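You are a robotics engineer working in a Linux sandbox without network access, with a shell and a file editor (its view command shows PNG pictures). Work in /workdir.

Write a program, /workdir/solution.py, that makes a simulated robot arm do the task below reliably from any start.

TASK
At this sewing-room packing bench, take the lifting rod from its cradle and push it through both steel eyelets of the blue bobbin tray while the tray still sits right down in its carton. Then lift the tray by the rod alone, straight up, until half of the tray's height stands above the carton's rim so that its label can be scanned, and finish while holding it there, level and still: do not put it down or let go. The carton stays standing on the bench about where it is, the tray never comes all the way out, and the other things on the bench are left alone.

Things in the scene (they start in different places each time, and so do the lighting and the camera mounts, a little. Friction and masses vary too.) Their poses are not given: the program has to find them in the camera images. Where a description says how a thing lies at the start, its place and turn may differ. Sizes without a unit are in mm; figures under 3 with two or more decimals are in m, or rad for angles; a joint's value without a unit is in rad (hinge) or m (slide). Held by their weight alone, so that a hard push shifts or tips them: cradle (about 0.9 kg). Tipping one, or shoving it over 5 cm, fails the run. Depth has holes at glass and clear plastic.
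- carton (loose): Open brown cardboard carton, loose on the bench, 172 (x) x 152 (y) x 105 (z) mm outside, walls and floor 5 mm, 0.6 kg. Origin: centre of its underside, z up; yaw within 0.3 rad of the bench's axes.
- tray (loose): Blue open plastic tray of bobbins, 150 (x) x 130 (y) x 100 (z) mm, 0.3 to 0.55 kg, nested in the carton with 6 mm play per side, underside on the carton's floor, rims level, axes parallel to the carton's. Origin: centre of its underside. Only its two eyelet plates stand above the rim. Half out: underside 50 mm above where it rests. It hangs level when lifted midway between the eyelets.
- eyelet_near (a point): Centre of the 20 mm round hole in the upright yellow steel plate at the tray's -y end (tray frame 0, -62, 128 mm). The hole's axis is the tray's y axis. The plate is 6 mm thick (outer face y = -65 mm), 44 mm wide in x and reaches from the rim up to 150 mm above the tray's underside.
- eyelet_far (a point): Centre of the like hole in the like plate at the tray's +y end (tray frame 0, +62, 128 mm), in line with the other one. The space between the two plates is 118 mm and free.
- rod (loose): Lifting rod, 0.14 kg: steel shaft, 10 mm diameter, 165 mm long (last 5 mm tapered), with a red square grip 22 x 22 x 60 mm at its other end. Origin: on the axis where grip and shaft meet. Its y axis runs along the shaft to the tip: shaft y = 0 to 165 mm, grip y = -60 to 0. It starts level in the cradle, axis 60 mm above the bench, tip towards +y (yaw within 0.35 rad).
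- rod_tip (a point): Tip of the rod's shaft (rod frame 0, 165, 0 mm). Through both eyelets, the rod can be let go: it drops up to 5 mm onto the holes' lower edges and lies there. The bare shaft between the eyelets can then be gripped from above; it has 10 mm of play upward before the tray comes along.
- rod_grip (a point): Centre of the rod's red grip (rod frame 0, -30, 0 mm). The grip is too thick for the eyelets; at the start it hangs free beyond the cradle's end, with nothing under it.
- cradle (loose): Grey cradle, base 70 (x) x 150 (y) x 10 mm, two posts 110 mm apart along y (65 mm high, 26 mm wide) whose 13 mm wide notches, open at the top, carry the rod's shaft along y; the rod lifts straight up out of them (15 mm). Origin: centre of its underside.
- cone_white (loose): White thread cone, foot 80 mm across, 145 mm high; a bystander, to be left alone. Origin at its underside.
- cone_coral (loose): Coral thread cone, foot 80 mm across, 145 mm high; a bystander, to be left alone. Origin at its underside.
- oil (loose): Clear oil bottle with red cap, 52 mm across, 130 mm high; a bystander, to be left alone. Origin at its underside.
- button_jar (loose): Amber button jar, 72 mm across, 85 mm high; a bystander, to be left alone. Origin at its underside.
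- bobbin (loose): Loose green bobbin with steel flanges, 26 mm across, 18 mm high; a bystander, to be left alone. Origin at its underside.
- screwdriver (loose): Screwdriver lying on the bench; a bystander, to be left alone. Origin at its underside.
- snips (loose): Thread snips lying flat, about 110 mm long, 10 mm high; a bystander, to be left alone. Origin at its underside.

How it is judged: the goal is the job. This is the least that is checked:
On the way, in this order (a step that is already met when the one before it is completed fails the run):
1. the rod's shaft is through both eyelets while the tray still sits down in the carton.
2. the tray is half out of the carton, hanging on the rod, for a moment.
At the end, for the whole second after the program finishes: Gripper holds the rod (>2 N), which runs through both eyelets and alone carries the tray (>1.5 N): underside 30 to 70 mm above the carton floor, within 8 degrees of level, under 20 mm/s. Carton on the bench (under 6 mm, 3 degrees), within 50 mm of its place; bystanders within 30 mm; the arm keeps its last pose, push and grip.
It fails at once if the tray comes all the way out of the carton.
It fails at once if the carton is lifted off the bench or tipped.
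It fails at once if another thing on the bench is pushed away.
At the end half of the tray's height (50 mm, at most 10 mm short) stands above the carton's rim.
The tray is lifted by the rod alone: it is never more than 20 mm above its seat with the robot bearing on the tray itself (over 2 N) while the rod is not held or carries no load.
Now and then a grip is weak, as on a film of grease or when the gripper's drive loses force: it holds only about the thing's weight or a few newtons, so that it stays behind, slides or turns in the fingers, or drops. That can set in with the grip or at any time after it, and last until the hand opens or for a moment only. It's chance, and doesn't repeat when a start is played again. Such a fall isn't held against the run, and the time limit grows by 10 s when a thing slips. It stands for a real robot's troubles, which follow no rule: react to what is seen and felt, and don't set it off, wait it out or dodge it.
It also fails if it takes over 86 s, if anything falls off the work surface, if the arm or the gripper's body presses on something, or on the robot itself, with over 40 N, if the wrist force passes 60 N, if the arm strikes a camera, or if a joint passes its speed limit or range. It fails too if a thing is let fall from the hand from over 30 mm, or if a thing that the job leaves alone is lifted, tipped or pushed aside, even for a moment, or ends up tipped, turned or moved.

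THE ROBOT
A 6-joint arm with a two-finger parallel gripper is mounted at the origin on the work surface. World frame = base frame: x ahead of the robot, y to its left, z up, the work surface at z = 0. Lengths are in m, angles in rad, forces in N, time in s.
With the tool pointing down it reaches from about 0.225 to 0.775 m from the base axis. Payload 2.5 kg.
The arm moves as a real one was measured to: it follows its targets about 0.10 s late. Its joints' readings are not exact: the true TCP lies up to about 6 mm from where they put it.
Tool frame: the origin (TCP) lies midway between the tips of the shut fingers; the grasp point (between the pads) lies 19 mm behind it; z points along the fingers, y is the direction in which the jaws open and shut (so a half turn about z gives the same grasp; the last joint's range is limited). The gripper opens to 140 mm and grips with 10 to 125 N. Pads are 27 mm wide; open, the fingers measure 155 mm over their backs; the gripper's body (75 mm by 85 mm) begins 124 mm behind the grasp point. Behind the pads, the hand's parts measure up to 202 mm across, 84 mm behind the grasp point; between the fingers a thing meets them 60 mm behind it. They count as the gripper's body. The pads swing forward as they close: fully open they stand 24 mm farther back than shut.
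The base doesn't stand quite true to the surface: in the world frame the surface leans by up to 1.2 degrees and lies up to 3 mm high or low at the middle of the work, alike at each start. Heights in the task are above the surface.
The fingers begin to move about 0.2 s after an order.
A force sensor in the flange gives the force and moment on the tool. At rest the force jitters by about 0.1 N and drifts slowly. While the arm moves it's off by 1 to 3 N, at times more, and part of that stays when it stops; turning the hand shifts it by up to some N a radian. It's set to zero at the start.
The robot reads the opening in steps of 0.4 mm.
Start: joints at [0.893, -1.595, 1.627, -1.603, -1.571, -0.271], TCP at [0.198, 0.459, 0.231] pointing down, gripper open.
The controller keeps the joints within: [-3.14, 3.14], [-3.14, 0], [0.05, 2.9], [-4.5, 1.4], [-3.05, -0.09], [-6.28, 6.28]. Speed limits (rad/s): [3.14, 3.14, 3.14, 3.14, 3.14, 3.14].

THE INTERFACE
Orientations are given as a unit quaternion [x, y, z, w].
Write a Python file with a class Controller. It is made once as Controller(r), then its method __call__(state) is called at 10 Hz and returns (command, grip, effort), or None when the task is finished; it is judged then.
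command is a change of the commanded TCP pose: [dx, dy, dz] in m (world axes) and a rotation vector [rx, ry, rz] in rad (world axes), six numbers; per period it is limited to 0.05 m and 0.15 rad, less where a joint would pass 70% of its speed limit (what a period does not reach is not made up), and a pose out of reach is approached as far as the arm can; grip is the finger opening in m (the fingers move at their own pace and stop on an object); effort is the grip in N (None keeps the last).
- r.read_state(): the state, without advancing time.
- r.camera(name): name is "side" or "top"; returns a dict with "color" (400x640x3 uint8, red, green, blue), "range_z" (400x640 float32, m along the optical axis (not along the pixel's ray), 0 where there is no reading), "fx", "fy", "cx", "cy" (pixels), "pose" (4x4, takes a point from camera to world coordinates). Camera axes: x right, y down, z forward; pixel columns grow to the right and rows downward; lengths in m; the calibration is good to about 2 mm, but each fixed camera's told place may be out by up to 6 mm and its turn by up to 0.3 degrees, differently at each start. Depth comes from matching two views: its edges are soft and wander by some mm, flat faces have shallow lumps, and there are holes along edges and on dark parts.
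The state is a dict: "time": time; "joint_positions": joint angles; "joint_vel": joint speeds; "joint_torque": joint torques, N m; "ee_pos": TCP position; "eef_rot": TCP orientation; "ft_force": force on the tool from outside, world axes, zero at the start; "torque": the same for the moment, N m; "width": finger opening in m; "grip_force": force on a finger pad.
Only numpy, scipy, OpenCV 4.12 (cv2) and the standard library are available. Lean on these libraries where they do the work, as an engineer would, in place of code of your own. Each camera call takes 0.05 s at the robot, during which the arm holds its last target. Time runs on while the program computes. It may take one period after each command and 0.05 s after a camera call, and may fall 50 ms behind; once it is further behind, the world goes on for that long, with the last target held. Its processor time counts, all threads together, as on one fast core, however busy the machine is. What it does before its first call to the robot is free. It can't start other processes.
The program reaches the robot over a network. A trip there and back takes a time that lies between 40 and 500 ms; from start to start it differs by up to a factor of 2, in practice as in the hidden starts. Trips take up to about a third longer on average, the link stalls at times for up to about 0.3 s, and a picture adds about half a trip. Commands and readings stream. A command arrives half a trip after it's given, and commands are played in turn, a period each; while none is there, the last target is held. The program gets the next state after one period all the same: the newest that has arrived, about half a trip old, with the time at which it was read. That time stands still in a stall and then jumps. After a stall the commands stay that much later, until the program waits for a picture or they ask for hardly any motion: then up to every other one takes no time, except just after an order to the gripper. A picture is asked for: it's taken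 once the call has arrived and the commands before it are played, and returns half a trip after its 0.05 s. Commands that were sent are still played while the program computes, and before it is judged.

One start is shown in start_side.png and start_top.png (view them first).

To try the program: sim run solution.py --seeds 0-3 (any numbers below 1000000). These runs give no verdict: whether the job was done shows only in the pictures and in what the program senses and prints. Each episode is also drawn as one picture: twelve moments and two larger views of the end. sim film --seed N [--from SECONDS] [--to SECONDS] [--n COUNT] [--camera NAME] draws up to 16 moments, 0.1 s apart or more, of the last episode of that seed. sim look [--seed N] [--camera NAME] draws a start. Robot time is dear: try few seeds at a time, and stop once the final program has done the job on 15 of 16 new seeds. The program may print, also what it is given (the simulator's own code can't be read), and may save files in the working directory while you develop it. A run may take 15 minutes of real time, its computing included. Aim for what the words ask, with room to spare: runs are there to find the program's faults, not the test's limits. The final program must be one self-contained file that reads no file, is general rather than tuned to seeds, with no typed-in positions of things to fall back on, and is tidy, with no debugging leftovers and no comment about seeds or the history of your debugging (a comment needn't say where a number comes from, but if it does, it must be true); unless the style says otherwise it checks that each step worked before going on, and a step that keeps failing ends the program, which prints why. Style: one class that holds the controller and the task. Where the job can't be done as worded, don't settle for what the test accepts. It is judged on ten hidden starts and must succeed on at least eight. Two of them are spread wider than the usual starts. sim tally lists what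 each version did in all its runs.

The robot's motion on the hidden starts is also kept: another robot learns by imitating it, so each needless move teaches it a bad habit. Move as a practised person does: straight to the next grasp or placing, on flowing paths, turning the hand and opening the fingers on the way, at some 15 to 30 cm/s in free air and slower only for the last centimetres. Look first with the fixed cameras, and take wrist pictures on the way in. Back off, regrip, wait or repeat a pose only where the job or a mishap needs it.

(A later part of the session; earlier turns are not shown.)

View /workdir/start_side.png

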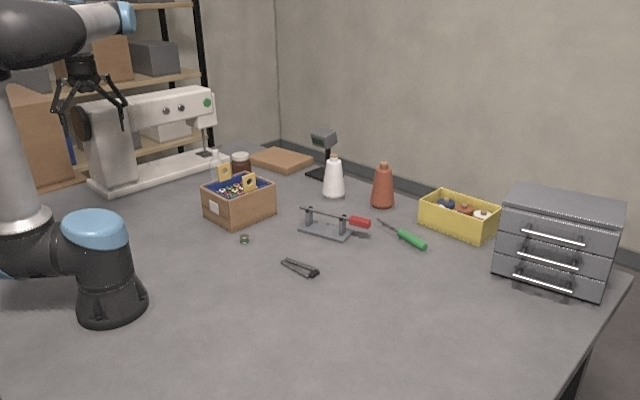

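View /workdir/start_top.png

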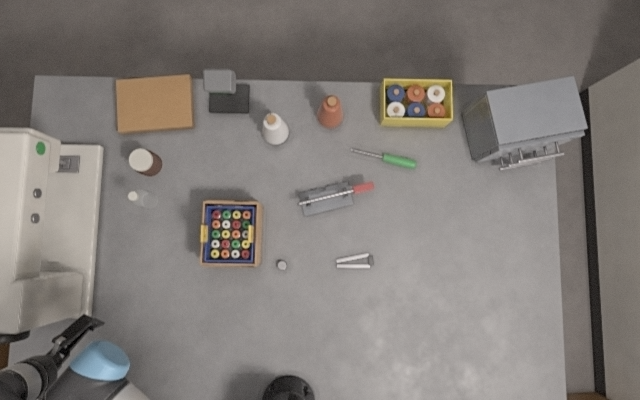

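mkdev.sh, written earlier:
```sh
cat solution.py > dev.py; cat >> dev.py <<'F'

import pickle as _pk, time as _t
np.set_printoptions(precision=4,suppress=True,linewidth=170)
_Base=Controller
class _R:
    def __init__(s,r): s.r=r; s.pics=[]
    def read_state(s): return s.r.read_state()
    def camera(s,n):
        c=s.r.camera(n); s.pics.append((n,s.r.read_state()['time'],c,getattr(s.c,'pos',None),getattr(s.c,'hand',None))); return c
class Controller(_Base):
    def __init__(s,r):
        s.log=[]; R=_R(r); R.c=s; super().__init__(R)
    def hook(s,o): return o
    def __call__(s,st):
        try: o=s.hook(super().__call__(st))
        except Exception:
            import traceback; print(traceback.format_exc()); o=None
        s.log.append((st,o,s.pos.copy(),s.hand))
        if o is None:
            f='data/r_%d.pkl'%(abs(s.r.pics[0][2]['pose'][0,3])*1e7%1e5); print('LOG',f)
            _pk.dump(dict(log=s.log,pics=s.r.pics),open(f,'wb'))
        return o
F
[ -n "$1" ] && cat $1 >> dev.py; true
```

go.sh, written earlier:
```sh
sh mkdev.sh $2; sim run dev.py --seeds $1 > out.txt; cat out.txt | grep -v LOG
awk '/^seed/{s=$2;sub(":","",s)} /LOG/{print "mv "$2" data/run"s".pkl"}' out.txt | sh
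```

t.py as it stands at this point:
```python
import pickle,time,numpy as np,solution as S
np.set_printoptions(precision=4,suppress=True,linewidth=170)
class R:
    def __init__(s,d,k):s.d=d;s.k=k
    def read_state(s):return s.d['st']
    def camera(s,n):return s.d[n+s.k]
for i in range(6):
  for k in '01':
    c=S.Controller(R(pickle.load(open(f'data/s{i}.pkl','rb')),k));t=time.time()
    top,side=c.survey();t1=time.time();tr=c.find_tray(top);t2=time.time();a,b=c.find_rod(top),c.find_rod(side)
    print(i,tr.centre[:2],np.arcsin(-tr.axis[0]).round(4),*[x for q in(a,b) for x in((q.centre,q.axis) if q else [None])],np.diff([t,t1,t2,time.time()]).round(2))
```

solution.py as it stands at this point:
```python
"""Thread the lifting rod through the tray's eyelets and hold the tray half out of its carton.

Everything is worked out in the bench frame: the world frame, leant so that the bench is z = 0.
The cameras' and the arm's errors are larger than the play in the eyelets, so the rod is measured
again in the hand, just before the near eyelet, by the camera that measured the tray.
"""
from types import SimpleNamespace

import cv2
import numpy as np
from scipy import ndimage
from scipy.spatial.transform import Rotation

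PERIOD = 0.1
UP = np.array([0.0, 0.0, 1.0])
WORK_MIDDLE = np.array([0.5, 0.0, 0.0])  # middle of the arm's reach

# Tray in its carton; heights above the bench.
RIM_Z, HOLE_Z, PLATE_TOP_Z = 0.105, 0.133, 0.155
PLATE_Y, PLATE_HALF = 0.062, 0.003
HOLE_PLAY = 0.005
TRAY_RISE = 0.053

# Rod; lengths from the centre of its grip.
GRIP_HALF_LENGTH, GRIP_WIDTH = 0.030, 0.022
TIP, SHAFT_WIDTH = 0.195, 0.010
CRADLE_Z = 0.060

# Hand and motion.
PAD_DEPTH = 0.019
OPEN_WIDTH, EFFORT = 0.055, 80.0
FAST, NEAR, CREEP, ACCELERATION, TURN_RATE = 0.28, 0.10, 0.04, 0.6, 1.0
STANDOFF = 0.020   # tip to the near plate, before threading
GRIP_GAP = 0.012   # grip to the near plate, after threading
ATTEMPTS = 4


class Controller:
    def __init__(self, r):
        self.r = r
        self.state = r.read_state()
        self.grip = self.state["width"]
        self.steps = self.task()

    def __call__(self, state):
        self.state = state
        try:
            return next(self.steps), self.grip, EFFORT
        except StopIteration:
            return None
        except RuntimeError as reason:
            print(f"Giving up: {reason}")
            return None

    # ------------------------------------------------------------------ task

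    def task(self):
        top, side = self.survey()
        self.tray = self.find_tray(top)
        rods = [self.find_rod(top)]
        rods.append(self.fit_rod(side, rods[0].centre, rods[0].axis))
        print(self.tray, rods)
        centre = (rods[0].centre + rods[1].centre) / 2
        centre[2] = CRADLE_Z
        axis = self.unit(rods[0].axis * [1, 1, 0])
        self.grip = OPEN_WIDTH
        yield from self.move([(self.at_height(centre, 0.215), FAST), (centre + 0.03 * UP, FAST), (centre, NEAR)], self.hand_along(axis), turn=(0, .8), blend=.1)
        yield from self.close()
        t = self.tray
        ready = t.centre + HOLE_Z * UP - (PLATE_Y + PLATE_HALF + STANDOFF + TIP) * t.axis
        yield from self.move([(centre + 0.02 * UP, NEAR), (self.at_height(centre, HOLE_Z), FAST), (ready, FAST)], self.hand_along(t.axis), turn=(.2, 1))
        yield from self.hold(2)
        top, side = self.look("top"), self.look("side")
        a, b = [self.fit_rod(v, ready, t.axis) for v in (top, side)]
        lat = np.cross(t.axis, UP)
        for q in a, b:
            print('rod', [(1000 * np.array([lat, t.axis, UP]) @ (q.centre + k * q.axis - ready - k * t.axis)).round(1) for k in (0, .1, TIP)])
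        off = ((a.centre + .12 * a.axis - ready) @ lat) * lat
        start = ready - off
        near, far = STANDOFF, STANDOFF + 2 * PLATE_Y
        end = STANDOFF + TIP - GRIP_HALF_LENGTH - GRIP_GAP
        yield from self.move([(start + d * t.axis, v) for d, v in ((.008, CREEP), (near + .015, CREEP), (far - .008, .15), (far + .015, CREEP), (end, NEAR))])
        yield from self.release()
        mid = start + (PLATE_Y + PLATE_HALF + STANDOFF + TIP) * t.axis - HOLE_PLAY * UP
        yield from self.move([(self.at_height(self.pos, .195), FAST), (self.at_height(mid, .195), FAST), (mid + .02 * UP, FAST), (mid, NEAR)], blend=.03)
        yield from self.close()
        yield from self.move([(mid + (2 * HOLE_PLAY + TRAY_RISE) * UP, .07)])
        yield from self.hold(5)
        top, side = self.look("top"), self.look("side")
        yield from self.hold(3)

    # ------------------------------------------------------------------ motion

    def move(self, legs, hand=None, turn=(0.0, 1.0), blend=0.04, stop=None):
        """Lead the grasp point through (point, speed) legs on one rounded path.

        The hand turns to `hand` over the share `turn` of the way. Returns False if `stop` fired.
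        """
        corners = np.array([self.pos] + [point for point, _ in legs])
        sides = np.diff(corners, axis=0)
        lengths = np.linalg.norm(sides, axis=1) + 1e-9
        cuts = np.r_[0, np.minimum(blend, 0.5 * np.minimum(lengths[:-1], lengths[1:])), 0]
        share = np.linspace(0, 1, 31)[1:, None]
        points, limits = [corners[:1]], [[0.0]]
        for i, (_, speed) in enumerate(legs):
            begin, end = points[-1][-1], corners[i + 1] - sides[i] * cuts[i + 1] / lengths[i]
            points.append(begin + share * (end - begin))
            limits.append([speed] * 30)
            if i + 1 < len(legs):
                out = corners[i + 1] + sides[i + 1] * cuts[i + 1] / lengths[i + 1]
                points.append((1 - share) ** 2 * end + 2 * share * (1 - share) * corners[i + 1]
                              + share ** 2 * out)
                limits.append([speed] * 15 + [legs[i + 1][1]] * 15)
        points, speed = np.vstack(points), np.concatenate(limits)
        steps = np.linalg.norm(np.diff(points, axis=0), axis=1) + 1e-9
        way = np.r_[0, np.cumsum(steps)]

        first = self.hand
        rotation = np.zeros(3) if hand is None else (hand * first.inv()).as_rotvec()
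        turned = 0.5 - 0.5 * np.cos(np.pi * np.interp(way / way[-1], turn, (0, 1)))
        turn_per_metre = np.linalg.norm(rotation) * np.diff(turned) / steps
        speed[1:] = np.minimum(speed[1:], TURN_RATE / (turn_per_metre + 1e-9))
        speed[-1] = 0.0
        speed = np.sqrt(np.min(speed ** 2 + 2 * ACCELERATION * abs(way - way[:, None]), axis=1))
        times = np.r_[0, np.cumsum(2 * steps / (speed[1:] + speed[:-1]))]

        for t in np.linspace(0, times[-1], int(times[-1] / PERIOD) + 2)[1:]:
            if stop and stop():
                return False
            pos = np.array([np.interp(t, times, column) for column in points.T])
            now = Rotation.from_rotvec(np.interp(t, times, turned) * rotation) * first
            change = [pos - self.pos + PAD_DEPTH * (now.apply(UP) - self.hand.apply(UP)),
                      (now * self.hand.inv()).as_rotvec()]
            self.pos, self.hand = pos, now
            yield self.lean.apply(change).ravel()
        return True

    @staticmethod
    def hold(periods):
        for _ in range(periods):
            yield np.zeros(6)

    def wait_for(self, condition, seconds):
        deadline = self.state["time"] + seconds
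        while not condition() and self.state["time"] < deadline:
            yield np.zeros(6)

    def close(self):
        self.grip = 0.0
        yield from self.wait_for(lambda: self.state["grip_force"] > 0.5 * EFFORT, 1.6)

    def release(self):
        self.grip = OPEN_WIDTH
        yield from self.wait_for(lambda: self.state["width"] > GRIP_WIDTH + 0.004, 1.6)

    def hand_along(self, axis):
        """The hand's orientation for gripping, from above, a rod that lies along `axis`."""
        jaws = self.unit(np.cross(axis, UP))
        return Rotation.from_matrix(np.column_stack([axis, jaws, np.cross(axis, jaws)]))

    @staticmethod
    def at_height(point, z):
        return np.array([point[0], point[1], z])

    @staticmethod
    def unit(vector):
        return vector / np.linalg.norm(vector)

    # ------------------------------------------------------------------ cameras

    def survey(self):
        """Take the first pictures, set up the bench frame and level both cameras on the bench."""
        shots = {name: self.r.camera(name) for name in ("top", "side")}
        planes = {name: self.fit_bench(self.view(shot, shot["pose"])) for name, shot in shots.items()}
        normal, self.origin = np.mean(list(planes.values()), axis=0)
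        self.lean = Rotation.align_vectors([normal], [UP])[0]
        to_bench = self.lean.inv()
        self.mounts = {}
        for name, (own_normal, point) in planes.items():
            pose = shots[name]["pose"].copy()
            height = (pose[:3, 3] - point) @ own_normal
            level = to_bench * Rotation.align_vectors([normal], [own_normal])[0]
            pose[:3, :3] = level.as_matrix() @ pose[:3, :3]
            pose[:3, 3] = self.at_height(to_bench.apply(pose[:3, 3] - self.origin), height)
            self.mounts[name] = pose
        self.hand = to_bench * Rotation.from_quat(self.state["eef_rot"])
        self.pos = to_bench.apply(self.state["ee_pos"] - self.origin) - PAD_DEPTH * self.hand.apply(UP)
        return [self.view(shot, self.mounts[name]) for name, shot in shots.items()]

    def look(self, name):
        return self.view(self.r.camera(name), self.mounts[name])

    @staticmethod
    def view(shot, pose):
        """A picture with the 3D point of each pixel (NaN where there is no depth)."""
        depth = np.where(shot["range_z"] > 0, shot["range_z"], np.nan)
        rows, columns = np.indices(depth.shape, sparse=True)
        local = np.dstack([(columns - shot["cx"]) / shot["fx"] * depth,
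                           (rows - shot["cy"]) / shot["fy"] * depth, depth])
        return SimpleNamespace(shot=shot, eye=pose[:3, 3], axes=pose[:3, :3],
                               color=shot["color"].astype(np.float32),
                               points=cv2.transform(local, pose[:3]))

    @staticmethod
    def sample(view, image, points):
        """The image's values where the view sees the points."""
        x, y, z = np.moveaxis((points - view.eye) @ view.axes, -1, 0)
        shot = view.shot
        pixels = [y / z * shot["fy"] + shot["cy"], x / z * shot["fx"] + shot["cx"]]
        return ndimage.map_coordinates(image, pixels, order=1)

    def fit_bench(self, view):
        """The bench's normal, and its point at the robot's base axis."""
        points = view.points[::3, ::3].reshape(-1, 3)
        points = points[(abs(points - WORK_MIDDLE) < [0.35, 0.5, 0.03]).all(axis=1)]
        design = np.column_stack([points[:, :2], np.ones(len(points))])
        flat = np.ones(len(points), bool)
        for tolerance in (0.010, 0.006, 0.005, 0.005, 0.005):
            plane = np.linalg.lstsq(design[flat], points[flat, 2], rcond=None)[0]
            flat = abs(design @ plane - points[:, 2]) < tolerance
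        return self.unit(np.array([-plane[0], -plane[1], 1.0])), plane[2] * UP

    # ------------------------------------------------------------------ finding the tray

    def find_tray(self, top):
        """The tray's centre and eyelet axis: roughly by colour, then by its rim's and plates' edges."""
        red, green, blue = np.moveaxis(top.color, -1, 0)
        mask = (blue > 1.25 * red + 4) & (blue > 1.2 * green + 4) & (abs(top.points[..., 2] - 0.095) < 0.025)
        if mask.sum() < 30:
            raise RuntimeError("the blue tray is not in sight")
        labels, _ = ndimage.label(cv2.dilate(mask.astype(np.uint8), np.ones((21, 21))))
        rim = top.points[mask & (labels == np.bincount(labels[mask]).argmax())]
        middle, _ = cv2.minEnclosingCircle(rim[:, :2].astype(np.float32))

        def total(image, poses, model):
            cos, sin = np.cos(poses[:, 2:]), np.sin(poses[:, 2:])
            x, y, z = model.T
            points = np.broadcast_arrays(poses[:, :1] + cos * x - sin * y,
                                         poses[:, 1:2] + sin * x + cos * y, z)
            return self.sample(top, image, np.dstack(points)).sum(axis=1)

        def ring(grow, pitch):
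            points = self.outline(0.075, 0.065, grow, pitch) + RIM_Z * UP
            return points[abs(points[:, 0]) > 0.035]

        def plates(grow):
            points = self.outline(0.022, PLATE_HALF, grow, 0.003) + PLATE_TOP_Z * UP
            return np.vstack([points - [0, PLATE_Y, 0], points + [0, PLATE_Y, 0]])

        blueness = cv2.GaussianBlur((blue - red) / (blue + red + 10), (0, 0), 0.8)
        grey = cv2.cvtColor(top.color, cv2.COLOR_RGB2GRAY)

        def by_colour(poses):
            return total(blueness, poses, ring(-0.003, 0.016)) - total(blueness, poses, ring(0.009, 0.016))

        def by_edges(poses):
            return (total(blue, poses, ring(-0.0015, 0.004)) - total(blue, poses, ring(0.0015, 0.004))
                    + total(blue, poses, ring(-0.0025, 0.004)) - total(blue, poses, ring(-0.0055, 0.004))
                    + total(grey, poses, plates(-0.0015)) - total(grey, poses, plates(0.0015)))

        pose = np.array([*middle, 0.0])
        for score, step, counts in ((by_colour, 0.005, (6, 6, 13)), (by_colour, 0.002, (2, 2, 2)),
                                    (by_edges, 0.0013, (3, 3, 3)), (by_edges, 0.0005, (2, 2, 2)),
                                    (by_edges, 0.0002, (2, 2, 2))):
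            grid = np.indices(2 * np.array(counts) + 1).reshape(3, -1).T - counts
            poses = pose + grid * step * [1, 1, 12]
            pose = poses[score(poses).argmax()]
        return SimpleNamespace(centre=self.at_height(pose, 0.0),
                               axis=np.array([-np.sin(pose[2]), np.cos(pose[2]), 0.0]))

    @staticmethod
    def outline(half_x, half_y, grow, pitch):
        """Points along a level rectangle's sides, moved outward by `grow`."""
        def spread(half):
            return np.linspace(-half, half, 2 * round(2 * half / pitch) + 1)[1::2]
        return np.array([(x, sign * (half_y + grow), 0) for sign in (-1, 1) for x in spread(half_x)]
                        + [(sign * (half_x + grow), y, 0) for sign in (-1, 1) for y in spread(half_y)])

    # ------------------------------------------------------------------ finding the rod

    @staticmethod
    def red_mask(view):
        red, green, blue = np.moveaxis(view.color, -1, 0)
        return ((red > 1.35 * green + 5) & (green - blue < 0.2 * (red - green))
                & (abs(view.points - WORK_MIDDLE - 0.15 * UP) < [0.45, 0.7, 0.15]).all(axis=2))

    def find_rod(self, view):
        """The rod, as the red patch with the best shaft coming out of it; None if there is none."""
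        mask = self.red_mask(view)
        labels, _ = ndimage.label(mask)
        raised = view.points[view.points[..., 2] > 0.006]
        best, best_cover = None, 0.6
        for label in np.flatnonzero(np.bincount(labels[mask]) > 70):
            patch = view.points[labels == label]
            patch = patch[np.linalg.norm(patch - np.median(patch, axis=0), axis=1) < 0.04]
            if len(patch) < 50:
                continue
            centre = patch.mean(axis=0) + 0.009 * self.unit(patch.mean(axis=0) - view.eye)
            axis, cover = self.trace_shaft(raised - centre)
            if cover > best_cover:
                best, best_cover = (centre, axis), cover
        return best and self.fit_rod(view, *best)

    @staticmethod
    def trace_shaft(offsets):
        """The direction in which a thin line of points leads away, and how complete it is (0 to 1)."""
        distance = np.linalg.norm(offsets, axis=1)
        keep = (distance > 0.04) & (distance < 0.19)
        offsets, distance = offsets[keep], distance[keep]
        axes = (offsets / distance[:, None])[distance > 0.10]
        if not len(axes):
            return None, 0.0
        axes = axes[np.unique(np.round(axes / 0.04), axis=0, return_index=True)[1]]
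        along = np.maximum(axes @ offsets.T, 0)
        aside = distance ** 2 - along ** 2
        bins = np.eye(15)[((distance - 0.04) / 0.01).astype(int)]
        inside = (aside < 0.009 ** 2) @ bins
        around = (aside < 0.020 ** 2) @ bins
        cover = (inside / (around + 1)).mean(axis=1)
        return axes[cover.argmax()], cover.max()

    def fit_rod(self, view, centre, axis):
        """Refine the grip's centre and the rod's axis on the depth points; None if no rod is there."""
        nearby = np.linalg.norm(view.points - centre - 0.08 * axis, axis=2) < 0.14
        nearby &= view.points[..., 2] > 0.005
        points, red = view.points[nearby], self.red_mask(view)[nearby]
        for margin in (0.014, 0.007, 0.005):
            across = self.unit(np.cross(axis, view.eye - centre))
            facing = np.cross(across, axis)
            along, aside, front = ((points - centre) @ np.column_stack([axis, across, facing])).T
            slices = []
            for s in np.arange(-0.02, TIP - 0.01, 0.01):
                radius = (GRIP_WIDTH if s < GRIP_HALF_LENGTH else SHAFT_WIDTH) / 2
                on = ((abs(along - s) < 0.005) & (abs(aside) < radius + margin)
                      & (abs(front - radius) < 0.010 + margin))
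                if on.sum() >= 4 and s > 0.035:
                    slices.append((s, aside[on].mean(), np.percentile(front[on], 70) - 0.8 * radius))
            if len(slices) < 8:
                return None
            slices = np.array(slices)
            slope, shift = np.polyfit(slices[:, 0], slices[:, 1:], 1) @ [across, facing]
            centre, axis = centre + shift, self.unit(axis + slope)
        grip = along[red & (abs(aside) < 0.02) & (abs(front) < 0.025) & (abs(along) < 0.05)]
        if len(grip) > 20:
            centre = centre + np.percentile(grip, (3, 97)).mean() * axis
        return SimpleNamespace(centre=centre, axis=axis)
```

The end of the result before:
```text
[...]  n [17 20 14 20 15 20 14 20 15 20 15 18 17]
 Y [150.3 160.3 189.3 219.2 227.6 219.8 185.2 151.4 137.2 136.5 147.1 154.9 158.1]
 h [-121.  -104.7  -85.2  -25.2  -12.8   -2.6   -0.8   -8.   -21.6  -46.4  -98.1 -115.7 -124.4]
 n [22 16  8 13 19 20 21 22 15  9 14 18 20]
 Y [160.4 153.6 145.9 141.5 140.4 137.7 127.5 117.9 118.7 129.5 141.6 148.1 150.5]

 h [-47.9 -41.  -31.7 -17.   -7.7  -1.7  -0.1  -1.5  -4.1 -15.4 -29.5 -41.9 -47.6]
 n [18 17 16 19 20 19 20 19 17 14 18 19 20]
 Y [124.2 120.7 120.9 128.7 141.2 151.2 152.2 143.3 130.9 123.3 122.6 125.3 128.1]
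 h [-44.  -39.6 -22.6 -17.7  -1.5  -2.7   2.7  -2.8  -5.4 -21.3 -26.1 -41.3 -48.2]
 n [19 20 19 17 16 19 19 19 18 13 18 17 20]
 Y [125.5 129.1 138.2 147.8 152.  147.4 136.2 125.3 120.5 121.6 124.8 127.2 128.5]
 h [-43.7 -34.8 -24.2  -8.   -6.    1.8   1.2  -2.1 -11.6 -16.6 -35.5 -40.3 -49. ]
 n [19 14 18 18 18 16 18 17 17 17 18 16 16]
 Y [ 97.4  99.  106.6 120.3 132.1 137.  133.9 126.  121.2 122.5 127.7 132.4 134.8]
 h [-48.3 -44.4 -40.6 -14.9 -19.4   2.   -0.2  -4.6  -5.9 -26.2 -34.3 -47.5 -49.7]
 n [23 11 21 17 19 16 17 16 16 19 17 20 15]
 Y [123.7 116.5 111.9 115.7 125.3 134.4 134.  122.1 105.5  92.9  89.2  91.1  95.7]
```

```bash
cd /workdir; cat > ed.py <<'E'
s=open('solution.py').read()
def between(a,b,new):
    global s
    i=s.index(a);j=s.index(b,i) if b else len(s);s=s[:i]+new+s[j:]
s=s.replace("from scipy.spatial.transform","from scipy.spatial import cKDTree\nfrom scipy.spatial.transform")
between("# Rod; lengths","class Controller",'''# Rod; lengths from the centre of its grip.
GRIP_HALF_LENGTH, GRIP_WIDTH = 0.030, 0.022
TIP, SHAFT_WIDTH = 0.195, 0.010
CRADLE_Z = 0.060
ROD_MOMENT = 0.12  # N m, of the level rod's weight about its grip

# Places along the eyelets' axis, from the middle of the tray.
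READY = -(PLATE_Y + PLATE_HALF + 0.020 + TIP)                  # grip, with the tip before the near plate
THREADED = -(PLATE_Y + PLATE_HALF + 0.012 + GRIP_HALF_LENGTH)  # grip, with the rod pushed home
BALANCE = -0.004                                               # where tray and rod hang level

# Hand and motion.
PAD_DEPTH = 0.019
LOWEST_Z = PAD_DEPTH + 0.008               # grasp point, with the fingertips clear of the bench
CLEAR_Z = PLATE_TOP_Z + PAD_DEPTH + 0.025  # grasp point, with them clear of plates and cones
OPEN_WIDTH = 0.055
FIRM, LOOSE = 80.0, 15.0
FAST, NEAR, CREEP = 0.28, 0.09, 0.035
ACCELERATION, TURN_RATE = 0.6, 1.0
FORCE_LIMIT = 35.0
ATTEMPTS = 4


''')
s=s.replace('self.grip = self.state["width"]','self.grip, self.effort = self.state["width"], FIRM').replace("self.grip, EFFORT","self.grip, self.effort")
between("    def task(self):","    def hand_along",'''    def task(self):
        """The whole job, as a generator of commands."""
        top, side = self.survey()
        self.tray = self.find_tray(top)
        self.things = self.find_things(top)
        rod = self.find_cradled_rod(top, side)
        for _ in range(ATTEMPTS):
            if (yield from self.pick(rod)) and (yield from self.thread()):
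                break
            if self.holds(GRIP_WIDTH):
                yield from self.lay_down()
            rod = yield from self.find_rod_again()
        else:
            raise RuntimeError("the rod could not be pushed through the eyelets")
        yield from self.hoist()

    def pick(self, rod):
        """Take the rod by its grip and bring it before the near eyelet. False if it is not held then."""
        grasp = self.at_height(rod.centre, max(rod.centre[2], LOWEST_Z + 0.014 * abs(rod.axis[2])))
        hand = self.hand_along(rod.axis)
        self.grip = OPEN_WIDTH
        above = self.at_height(grasp, CLEAR_Z + 0.01)
        yield from self.move([(above, FAST), (grasp + 0.025 * UP, FAST), (grasp, NEAR)],
                             hand, turn=(0.0, 0.7), blend=0.15)
        self.held = SimpleNamespace(centre=hand.inv().apply(rod.centre - grasp), pitch=0.0)
        for _ in range(ATTEMPTS):
            firm = yield from self.close()
            if firm and self.holds(GRIP_WIDTH) and (yield from self.carry()):
                return True
            if not self.holds(GRIP_WIDTH):
                print("The rod is not in the hand.")
                return False
            print("The grip does not carry the rod; gripping again.")
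            if self.pos[2] > grasp[2] + 0.001:
                yield from self.move([(self.at_height(grasp, self.pos[2]), NEAR), (grasp, NEAR)],
                                     hand, turn=(0.0, 0.4), blend=0.01)
            yield from self.release()
        raise RuntimeError("the rod keeps slipping in the fingers")

    def carry(self):
        """Lift the rod and swing it to the near eyelet. False if its weight does not come along."""
        centre, axis = self.rod_in_hand()
        to_hole = self.on_axis(-PLATE_Y) - centre
        if to_hole @ axis < TIP and np.linalg.norm(np.cross(to_hole, axis)) < 0.012:
            yield from self.move([(self.pos - (TIP + 0.02 - to_hole @ axis) * axis, NEAR)])
        start, moments = self.pos, []

        def slipped():
            if 0.005 < self.measured_pos()[2] - start[2] < 0.030:
                moments.append(self.felt().moment)
                if np.mean(moments) < 0.35 * ROD_MOMENT:
                    return True
            return not self.holds(GRIP_WIDTH)

        goal, hand = self.hand_for(READY)
        cruise = max(goal[2] if self.way_is_clear(goal) else CLEAR_Z, start[2] + 0.06)
        legs = [(start + 0.035 * UP, NEAR), (self.at_height(start, cruise), FAST)]
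        if cruise > goal[2]:
            legs.append((self.at_height(goal, cruise), FAST))
        return (yield from self.move(legs + [(goal, FAST)], hand, turn=self.level_share(goal, cruise),
                                     blend=0.07, stop=slipped))

    def level_share(self, goal, cruise):
        """The shares of the way to `goal` between which the rod is high enough to be turned."""
        up, down = cruise - self.pos[2], cruise - goal[2]
        way = up + np.linalg.norm((goal - self.pos)[:2]) + down
        return 0.85 * up / way, 1 - 0.7 * down / way

    def way_is_clear(self, goal):
        """Whether hand and shaft pass all tall things on the direct way at the eyelets' height."""
        tall = cKDTree(self.things[self.things[:, 2] > RIM_Z + 0.010, :2])
        share = np.linspace(0, 1, 40)[:, None]
        hands = (self.pos + share * (goal - self.pos))[:, :2]
        axes = ((1 - share) * self.rod_in_hand()[1] + share * self.tray.axis)[:, :2]
        shafts = hands + np.linspace(0, TIP, 14)[:, None, None] * axes
        swings_wide = axes[0] @ axes[-1] < 0.5
        return not swings_wide and tall.query(hands)[0].min() > 0.05 and tall.query(shafts)[0].min() > 0.012

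    def thread(self):
        """Aim the rod and push it through both eyelets. False if it has to be gripped afresh."""
        for attempt in range(ATTEMPTS):
            if not (yield from self.aim(tray_touched=attempt > 0)):
                return False
            arrived = yield from self.push()
            slid = self.grip_has_slid()
            if arrived and not slid:
                return True
            if not self.holds(GRIP_WIDTH):
                print("The rod has left the fingers on its way in.")
                return False
            print("The rod did not go through; drawing it back.")
            yield from self.move([(self.hand_for(READY)[0], NEAR)])
            if slid:
                return False
        return False

    def aim(self, tray_touched):
        """Measure the held rod from above. False if it is lost or will not stay level."""
        lever = 0.135  # middle of the part of the shaft that the wrist does not hide
        for _ in range(3):
            yield from self.settle()
            top = self.look("top")
            if tray_touched:
                self.tray = self.find_tray(top)
            centre, axis = self.rod_in_hand()
            seen = self.fit_rod(top, centre, axis) or self.find_turned_rod(top)
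            if not seen or not self.holds(GRIP_WIDTH):
                break
            error = seen.centre + lever * seen.axis - centre - lever * axis
            across = np.cross(self.tray.axis, UP)
            self.shift_arm_frame((error @ across) * across)
            if abs(error[2]) < HOLE_PLAY:
                trust = 0.8 if tray_touched else 0.4  # the height is also known from the grasp
                self.held.centre += self.hand.inv().apply(trust * error[2] * UP)
                return True
            self.held.pitch -= np.arcsin(np.clip(error[2] / lever, -1, 1))
            print(f"The rod has turned in the fingers by {np.degrees(self.held.pitch):.0f} degrees.")
            if abs(self.held.pitch) > 0.3:
                return False
            goal, hand = self.hand_for(READY)
            yield from self.move([(goal, NEAR)], hand)
        print("The rod does not stay level in the hand.")
        self.held.pitch = np.arcsin(HOLE_Z / TIP)
        return False

    def push(self):
        """Push the rod home, slowly where the tip passes a plate. False if it meets resistance."""
        def blocked():
            felt = self.felt()
            return (felt.push > 1.2 and felt.moment > ROD_MOMENT + 0.25) or felt.push > 3.0

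        near = -PLATE_Y - PLATE_HALF - TIP
        far = near + 2 * PLATE_Y
        stages = ((near - 0.010, CREEP), (near + 0.014, CREEP), (far - 0.006, 0.12),
                  (far + 0.014, CREEP), (THREADED, NEAR))
        legs = [(self.hand_for(place)[0], speed) for place, speed in stages]
        return (yield from self.move(legs, self.hand_for(READY)[1], turn=(0.0, 0.05), blend=0.003,
                                     acceleration=0.25, stop=lambda: blocked() or not self.holds(GRIP_WIDTH)))

    def hoist(self):
        """Let go of the grip, take the shaft between the eyelets and lift the tray half out."""
        grasp = self.on_axis(BALANCE) - HOLE_PLAY * UP
        yield from self.release()
        yield from self.move([(self.at_height(self.pos, CLEAR_Z), FAST), (self.at_height(grasp, CLEAR_Z), FAST),
                              (grasp + 0.02 * UP, FAST), (grasp, NEAR)], self.hand_along(self.tray.axis))
        for _ in range(ATTEMPTS):
            if (yield from self.close()) and self.holds(SHAFT_WIDTH) and (yield from self.lift_tray()):
                return
            print("The tray does not hang properly on the rod; gripping again.")
            if not self.holds(SHAFT_WIDTH):
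                yield from self.release()
            yield from self.move([(grasp, NEAR)], stop=lambda: self.felt().load < -3.0)
            yield from self.release()
            yield from self.move([(grasp, NEAR)])
        raise RuntimeError("the tray could not be lifted by the rod")

    def lift_tray(self):
        """Lift straight up and check height, tilt and load. False if the grip fails."""
        missing = 2 * HOLE_PLAY + TRAY_RISE
        for _ in range(2):
            legs = [(self.pos + missing * UP, NEAR)]
            if not (yield from self.move(legs, acceleration=0.25, stop=lambda: not self.holds(SHAFT_WIDTH))):
                return False
            yield from self.settle()
            rise, tilt = self.measure_rise(self.look("side"))
            yield np.zeros(6)
            missing = TRAY_RISE - rise
            carried = self.holds(SHAFT_WIDTH) and self.grips_firmly() and self.felt().load > 2.0
            if not carried or abs(tilt) > np.radians(6) or abs(missing) > 0.015:
                return False
            if abs(missing) < 0.007:
                print(f"Holding the tray {1000 * rise:.0f} mm up, tilted {np.degrees(tilt):.1f} degrees, "
                      f"with {self.felt().load:.1f} N on the rod.")
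                return True
        return False

    # ------------------------------------------------------------------ mishaps

    def lay_down(self):
        """Lay a rod that has turned in the fingers on free bench, rolling the hand down about its tip."""
        axis = self.tray.axis
        pitch = max(self.held.pitch, 0.0)
        here = self.at_height(self.pos - TIP * (1 - np.cos(pitch)) * axis, 0.0)
        spot = self.free_spot(here, axis)
        if np.linalg.norm(spot - here) > 0.03:
            high = TIP + CRADLE_Z + 0.02
            yield from self.move([(self.at_height(self.pos, high), FAST), (self.at_height(spot, high), FAST)])
            yield from self.settle(0.0005)
            if self.felt().moment < 0.35 * ROD_MOMENT:
                pitch = np.pi / 2
        lowest = np.arcsin(LOWEST_Z / TIP)
        arc = [spot + TIP * ((1 - np.cos(angle)) * axis + np.sin(angle) * UP)
               for angle in np.linspace(max(pitch, 2 * lowest), lowest, 8)]
        self.effort = LOOSE
        yield from self.move([(point + 0.005 * UP, 0.15) for point in arc[:-1]] + [(arc[-1], NEAR)],
                             self.hand_along(axis))

    def free_spot(self, near, axis):
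        """The nearest place for the grip at which rod and hand fit on the bench."""
        offsets = 0.01 * (np.indices((61, 61)).reshape(2, -1).T - 30)
        spots = near[:2] + offsets
        things, tall = cKDTree(self.things[:, :2]), cKDTree(self.things[self.things[:, 2] > 0.08, :2])
        shafts = spots + np.linspace(0, TIP, 10)[:, None, None] * axis[:2]
        free = ((things.query(shafts, distance_upper_bound=0.03)[0].min(axis=0) > 0.025)
                & (things.query(spots)[0] > 0.06) & (tall.query(spots)[0] > 0.11)
                & (abs(np.linalg.norm(spots, axis=1) - 0.53) < 0.2))
        return self.at_height(spots[np.argmin(np.linalg.norm(offsets, axis=1) + ~free)], 0.0)

    def find_rod_again(self):
        """Swing the arm out of the top camera's way and find where the rod lies."""
        yield from self.release()
        high = self.at_height(self.pos, CLEAR_Z + 0.03)
        aside = Rotation.from_rotvec(-0.35 * UP).apply(0.45 * self.unit(self.at_height(high, 0.0)))
        yield from self.move([(high, FAST), (self.at_height(aside, high[2]), FAST)])
        top = self.look("top")
        self.tray = self.find_tray(top)
        rod = self.find_rod(top) or self.find_rod(self.look("side"))
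        if not rod:
            raise RuntimeError("the rod is lost from sight")
        return rod

    # ------------------------------------------------------------------ hand

    def close(self):
        """Shut the fingers and zero the force readings on the way. True if they grip firmly."""
        self.grip, self.effort = 0.0, FIRM
        readings = [self.wrench()]

        def shut():
            if self.state["width"] > GRIP_WIDTH + 0.015:
                readings.append(self.wrench())
            return self.grips_firmly()

        yield from self.wait_for(shut, 1.5)
        self.tare = np.median(readings[-5:], axis=0)
        return self.grips_firmly()

    def release(self):
        self.grip = OPEN_WIDTH
        yield from self.wait_for(lambda: self.state["width"] > GRIP_WIDTH + 0.004
                                 and self.state["grip_force"] < 1.0, 1.5)

    def grips_firmly(self):
        return self.state["grip_force"] > 0.5 * FIRM

    def holds(self, thickness):
        """Whether the opening fits a part this thick; the pads give by some millimetres."""
        return -0.007 < self.state["width"] - thickness < 0.010

    def wrench(self):
        return np.array([self.state["ft_force"], self.state["torque"]])

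    def felt(self):
        """What the held thing does to the hand: its weight, its push back and its tip-down moment."""
        force, torque = self.lean.inv().apply(self.wrench() - self.tare)
        along, jaws, _ = self.hand.as_matrix().T
        return SimpleNamespace(load=-force[2], push=-force @ along, moment=-torque @ jaws)

    def rod_in_hand(self):
        """The grip's centre and the rod's axis, from how the rod is believed to sit in the hand."""
        axis = [np.cos(self.held.pitch), 0.0, np.sin(self.held.pitch)]
        return self.pos + self.hand.apply(self.held.centre), self.hand.apply(axis)

    def hand_for(self, place):
        """The grasp point and orientation that lay the held rod on the eyelets' axis, grip at `place`."""
        hand = self.hand_along(self.tray.axis) * Rotation.from_rotvec([0.0, self.held.pitch, 0.0])
        return self.on_axis(place) - hand.apply(self.held.centre), hand

    def on_axis(self, place):
        return self.tray.centre + HOLE_Z * UP + place * self.tray.axis

''')
s=s.replace("    # ------------------------------------------------------------------ cameras",'''    # ------------------------------------------------------------------ motion

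    def move(self, legs, hand=None, turn=(0.0, 1.0), blend=0.04, acceleration=ACCELERATION, stop=None):
        """Lead the grasp point through (point, speed) legs on one rounded path.

        The hand turns to `hand` between the shares `turn` of the way. False if `stop` cut it short.
        """
        first = self.hand
        rotation = np.zeros(3) if hand is None else (hand * first.inv()).as_rotvec()
        points, speed = self.rounded_path(legs, blend)
        chords = np.diff(points, axis=0)
        steps = np.linalg.norm(chords, axis=1) + 1e-9
        way = np.r_[0, np.cumsum(steps)]
        turned = 0.5 - 0.5 * np.cos(np.pi * np.interp(way / way[-1], turn, (0, 1)))

        turn_per_metre = np.linalg.norm(rotation) * np.diff(turned) / steps
        curvature = np.linalg.norm(np.diff(chords / steps[:, None], axis=0), axis=1) / steps[1:]
        speed[1:] = np.minimum(speed[1:], TURN_RATE / (turn_per_metre + 1e-9))
        speed[1:-1] = np.minimum(speed[1:-1], np.sqrt(1.5 * ACCELERATION / (curvature + 1e-9)))
        speed[[0, -1]] = 0.0
        speed = np.sqrt(np.min(speed ** 2 + 2 * acceleration * abs(way - way[:, None]), axis=1))
        times = np.r_[0, np.cumsum(2 * steps / (speed[1:] + speed[:-1]))]

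        for t in np.linspace(0, times[-1], int(times[-1] / PERIOD) + 2)[1:]:
            if np.linalg.norm(self.state["ft_force"]) > FORCE_LIMIT:
                raise RuntimeError("the hand has run into something")
            if stop and stop():
                return False
            pos = np.array([np.interp(t, times, column) for column in points.T])
            now = Rotation.from_rotvec(np.interp(t, times, turned) * rotation) * first
            change = [pos - self.pos + PAD_DEPTH * (now.apply(UP) - self.hand.apply(UP)),
                      (now * self.hand.inv()).as_rotvec()]
            self.pos, self.hand = pos, now
            yield self.lean.apply(change).ravel()
        return True

    def rounded_path(self, legs, blend):
        """Evenly spaced points along the legs, with rounded corners, and the speed allowed at each."""
        corners = np.array([self.pos] + [point for point, _ in legs])
        sides = np.diff(corners, axis=0)
        lengths = np.linalg.norm(sides, axis=1, keepdims=True) + 1e-9
        cuts = sides * np.minimum(0.5, blend / lengths)
        share = np.linspace(0, 1, 201)[1:, None]
        points, speeds = [corners[:1]], [legs[0][1]]
        for i, (corner, speed) in enumerate(legs[:-1]):
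            points.append(corner - (1 - share) ** 2 * cuts[i] + share ** 2 * cuts[i + 1])
            speeds += [speed] * 100 + [legs[i + 1][1]] * 100
        points = np.vstack(points + [corners[-1:]])
        speeds.append(legs[-1][1])
        way = np.r_[0, np.cumsum(np.linalg.norm(np.diff(points, axis=0), axis=1) + 1e-12)]
        even = np.linspace(0, way[-1], 250)
        return (np.column_stack([np.interp(even, way, column) for column in points.T]),
                np.interp(even, way, speeds))

    def wait_for(self, condition, seconds):
        deadline = self.state["time"] + seconds
        while not condition() and self.state["time"] < deadline:
            yield np.zeros(6)

    def settle(self, tolerance=0.003):
        yield from self.wait_for(lambda: np.linalg.norm(self.measured_pos() - self.pos) < tolerance
                                 and (self.measured_hand() * self.hand.inv()).magnitude() < tolerance / TIP, 1.0)

    def measured_hand(self):
        return self.lean.inv() * Rotation.from_quat(self.state["eef_rot"])

    def measured_pos(self):
        tcp = self.lean.inv().apply(self.state["ee_pos"] - self.origin)
        return tcp - PAD_DEPTH * self.measured_hand().apply(UP)

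    def shift_arm_frame(self, shift):
        """Take note that the top camera sees the hand `shift` away from where it was thought to be."""
        self.pos = self.pos + shift
        self.origin = self.origin - self.lean.apply(shift)

    # ------------------------------------------------------------------ cameras''')
between('        self.hand = to_bench *','        return [self.view','        self.pos, self.hand = self.measured_pos(), self.measured_hand()\n')
s=s.replace("    # ------------------------------------------------------------------ finding the tray",'''    @staticmethod
    def find_things(top):
        """Points of everything that stands on the bench."""
        raised = ndimage.binary_opening(top.points[..., 2] > 0.005, np.ones((2, 2)))
        labels, _ = ndimage.label(raised)
        return top.points[raised & (np.bincount(labels.ravel())[labels] > 25) & (top.points[..., 2] < 0.25)]

    # ------------------------------------------------------------------ finding the tray''')
s=s.replace("    # ------------------------------------------------------------------ finding the rod",'''    def measure_rise(self, side):
        """The height above the carton's rim, and the tilt, of the tray's rim on the robot's side."""
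        frame = np.column_stack([np.cross(self.tray.axis, UP), self.tray.axis, UP])
        points = (side.points.reshape(-1, 3) - self.tray.centre) @ frame
        _, along, height = points[(abs(points - [-0.075, 0, 0.14]) < [0.015, 0.05, 0.05]).all(axis=1)].T
        places = np.arange(-0.045, 0.05, 0.01)
        slices = [(place, height[abs(along - place) < 0.005]) for place in places]
        rim = np.array([(place, heights.max()) for place, heights in slices if len(heights) > 2])
        if len(rim) < 5:
            raise RuntimeError("the tray's rim is not in sight")
        slope = stats.theilslopes(rim[:, 1], rim[:, 0])[0]
        return np.median(rim[:, 1] - slope * rim[:, 0]) - RIM_Z, np.arctan(slope)

    # ------------------------------------------------------------------ finding the rod''').replace("import ndimage","import ndimage, stats")
s=s.replace("    def find_rod(self, view):",'''    def find_cradled_rod(self, top, side):
        """The rod at the start. It also ties the side camera to the top one, and the arm to their mean."""
        rod = self.find_rod(top)
        if not rod:
            raise RuntimeError("the rod is not in sight")
        second = self.fit_rod(side, rod.centre, rod.axis)
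        if second:
            gap = self.at_height(second.centre - rod.centre, 0.0)
            self.mounts["side"][:3, 3] -= gap
            self.shift_arm_frame(-gap / 2)
        return SimpleNamespace(centre=self.at_height(rod.centre, CRADLE_Z),
                               axis=self.unit(self.at_height(rod.axis, 0.0)))

    def find_turned_rod(self, top):
        """The held rod, wherever it has swung to between the pads; None if it is not seen."""
        centre, _ = self.rod_in_hand()
        offsets = top.points[top.points[..., 2] > 0.006] - centre
        axis, cover = self.trace_shaft(offsets[abs(offsets @ self.hand.apply([0, 1, 0])) < 0.025])
        return self.fit_rod(top, centre, axis) if cover > 0.3 else None

    def grip_has_slid(self):
        """Whether the side camera sees the grip's butt end lag behind the hand."""
        side = self.look("side")
        centre, axis = self.rod_in_hand()
        offsets = side.points[self.red_mask(side)] - centre
        along = offsets[np.linalg.norm(np.cross(offsets, axis), axis=1) < 0.022] @ axis
        along = along[abs(along + GRIP_HALF_LENGTH) < 0.06]
        return len(along) > 10 and np.percentile(along, 8) < -GRIP_HALF_LENGTH - 0.014

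    def find_rod(self, view):''')
between("            slices = []\n            for s in np.arange(-0.02","        grip = along[",'''            slices = []
            for place in np.arange(-0.02, TIP - 0.01, 0.01):
                # Blur brings the thin shaft's depth down to just above its axis.
                on_grip = place < GRIP_HALF_LENGTH + 0.005
                radius, crest = (GRIP_WIDTH / 2, GRIP_WIDTH / 2 + 0.002) if on_grip else (SHAFT_WIDTH / 2, 0.002)
                on = ((abs(along - place) < 0.005) & (abs(aside) < radius + margin)
                      & (abs(front - crest + 0.01) < 0.016 + margin) & (red | (not on_grip)))
                if on.sum() >= (16 if on_grip else 5):
                    peak = np.sort(front[on])[-3:].mean()
                    weights = np.clip(1 + (front[on] - peak) / 0.03, 0.1, 1)
                    slices.append((place, np.average(aside[on], weights=weights), peak - crest))
            if len(slices) < 8:
                return None
            places, *offsets = np.array(slices).T
            lines = [stats.theilslopes(offset, places, method="joint")[:2] for offset in offsets]
            slope, shift = np.transpose(lines) @ [across, facing]
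            centre, axis = centre + shift, self.unit(axis + slope)
''')
open('solution.py','w').write(s)
E
python3 ed.py
sed -i 's/a,b=c.find_rod(top),c.find_rod(side)/a=c.find_rod(top);b=c.fit_rod(side,a.centre,a.axis)/; s/np.diff/np.array(c.measure_rise(side)),np.diff/' t.py; OMP_NUM_THREADS=1 python3 t.py
python3 - <<'E'
s=open('/workdir/mkdev.sh').read()
s=s.replace("    def hook(s,o)","""    def fit_rod(s,v,c,a):
        q=super().fit_rod(v,c,a)
        if q and hasattr(s,'held'):
            M=1000*np.array([np.cross(a,UP),UP]);print('  t=%.1f fit'%s.state['time'],[(M@(q.centre+k*q.axis-c-k*a)).round(1).tolist() for k in(.07,.135,TIP)])
        return q
    def way_is_clear(s,g):
        o=super().way_is_clear(g);print('  clear',o,s.tray.centre[:2],s.tray.axis[0].round(2),s.pos);return o
    def hook(s,o)""")
open('/workdir/mkdev.sh','w').write(s)
E
sh go.sh 0-5
```

```text
seed 0: ran (16.58 s, 0.15 s of it while the program computed)
  peaks (forces smoothed over 0.04 s; joint_speed as a share of its limit): {'wrist_N': 6.48, 'joint_speed': 0.35}
  printed:
      clear True [0.6684 0.0047] 0.54 [ 0.4134 -0.2929  0.06  ]
      t=7.0 fit [[4.9, -2.0], [4.8, -2.5], [4.6, -3.0]]
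    Holding the tray 49 mm up, tilted 0.5 degrees, with 7.2 N on the rod.
seed 1: ran (17.57 s, 0.27 s of it while the program computed)
  peaks (forces smoothed over 0.04 s; joint_speed as a share of its limit): {'wrist_N': 5.73, 'joint_speed': 0.37}
  printed:
      clear True [0.4864 0.253 ] -0.25 [ 0.4187 -0.3164  0.06  ]
      t=7.9 fit [[1.5, 0.5], [1.7, -0.9], [1.9, -2.3]]
    Holding the tray 51 mm up, tilted 2.3 degrees, with 6.3 N on the rod.
seed 2: ran (17.92 s, 0.15 s of it while the program computed)
  peaks (forces smoothed over 0.04 s; joint_speed as a share of its limit): {'wrist_N': 5.33, 'joint_speed': 0.29}
  printed:
      clear True [0.653 0.194] 0.24 [ 0.619  -0.2863  0.06  ]
      t=7.7 fit [[7.9, -2.0], [7.1, -2.1], [6.4, -2.3]]
    Holding the tray 49 mm up, tilted 0.2 degrees, with 5.9 N on the rod.
seed 3: ran (20.32 s, 0.25 s of it while the program computed)
  peaks (forces smoothed over 0.04 s; joint_speed as a share of its limit): {'wrist_N': 6.1, 'joint_speed': 0.31}
  printed:
      clear True [0.4876 0.1878] -0.09 [ 0.5748 -0.3799  0.06  ]
      t=8.2 fit [[3.0, -1.7], [3.7, -1.4], [4.3, -1.1]]
    The tray does not hang properly on the rod; gripping again.
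    Holding the tray 48 mm up, tilted 5.9 degrees, with 6.7 N on the rod.
seed 4: ran (16.73 s, 0.31 s of it while the program computed)
  peaks (forces smoothed over 0.04 s; joint_speed as a share of its limit): {'wrist_N': 5.01, 'joint_speed': 0.32}
  printed:
      clear True [0.5395 0.1033] 0.38 [ 0.5132 -0.2398  0.06  ]
      t=7.2 fit [[0.2, -1.0], [2.5, -1.7], [4.7, -2.4]]
    Holding the tray 49 mm up, tilted -1.3 degrees, with 5.8 N on the rod.
seed 5: ran (16.32 s, 0.28 s of it while the program computed)
  peaks (forces smoothed over 0.04 s; joint_speed as a share of its limit): {'wrist_N': 5.73, 'joint_speed': 0.36}
  printed:
      clear True [0.6692 0.1304] -0.05 [ 0.4609 -0.1714  0.06  ]
      t=6.9 fit [[3.4, -1.5], [2.6, -1.0], [1.8, -0.5]]
    Holding the tray 48 mm up, tilted 2.2 degrees, with 6.3 N on the rod.
seed 0 drawn, picture: /workdir/pics/film_14_0.png
seed 1 drawn, picture: /workdir/pics/film_14_1.png
seed 2 drawn, picture: /workdir/pics/film_14_2.png
seed 3 drawn, picture: /workdir/pics/film_14_3.png
seed 4 drawn, picture: /workdir/pics/film_14_4.png
seed 5 drawn, picture: /workdir/pics/film_14_5.png
6 run
Traceback (most recent call last):
  File "/workdir/t.py", line 11, in <module>
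    print(i,tr.centre[:2],np.arcsin(-tr.axis[0]).round(4),*[x for q in(a,b) for x in((q.centre,q.axis) if q else [None])],np.array(c.measure_rise(side)),np.diff([t,t1,t2,time.time()]).round(2))
                                                                                                                                   ~~~~~~~~~~~~~~^^^^^^
  File "/workdir/solution.py", line 544, in measure_rise
    frame = np.column_stack([np.cross(self.tray.axis, UP), self.tray.axis, UP])
                                      ^^^^^^^^^
AttributeError: 'Controller' object has no attribute 'tray'
```

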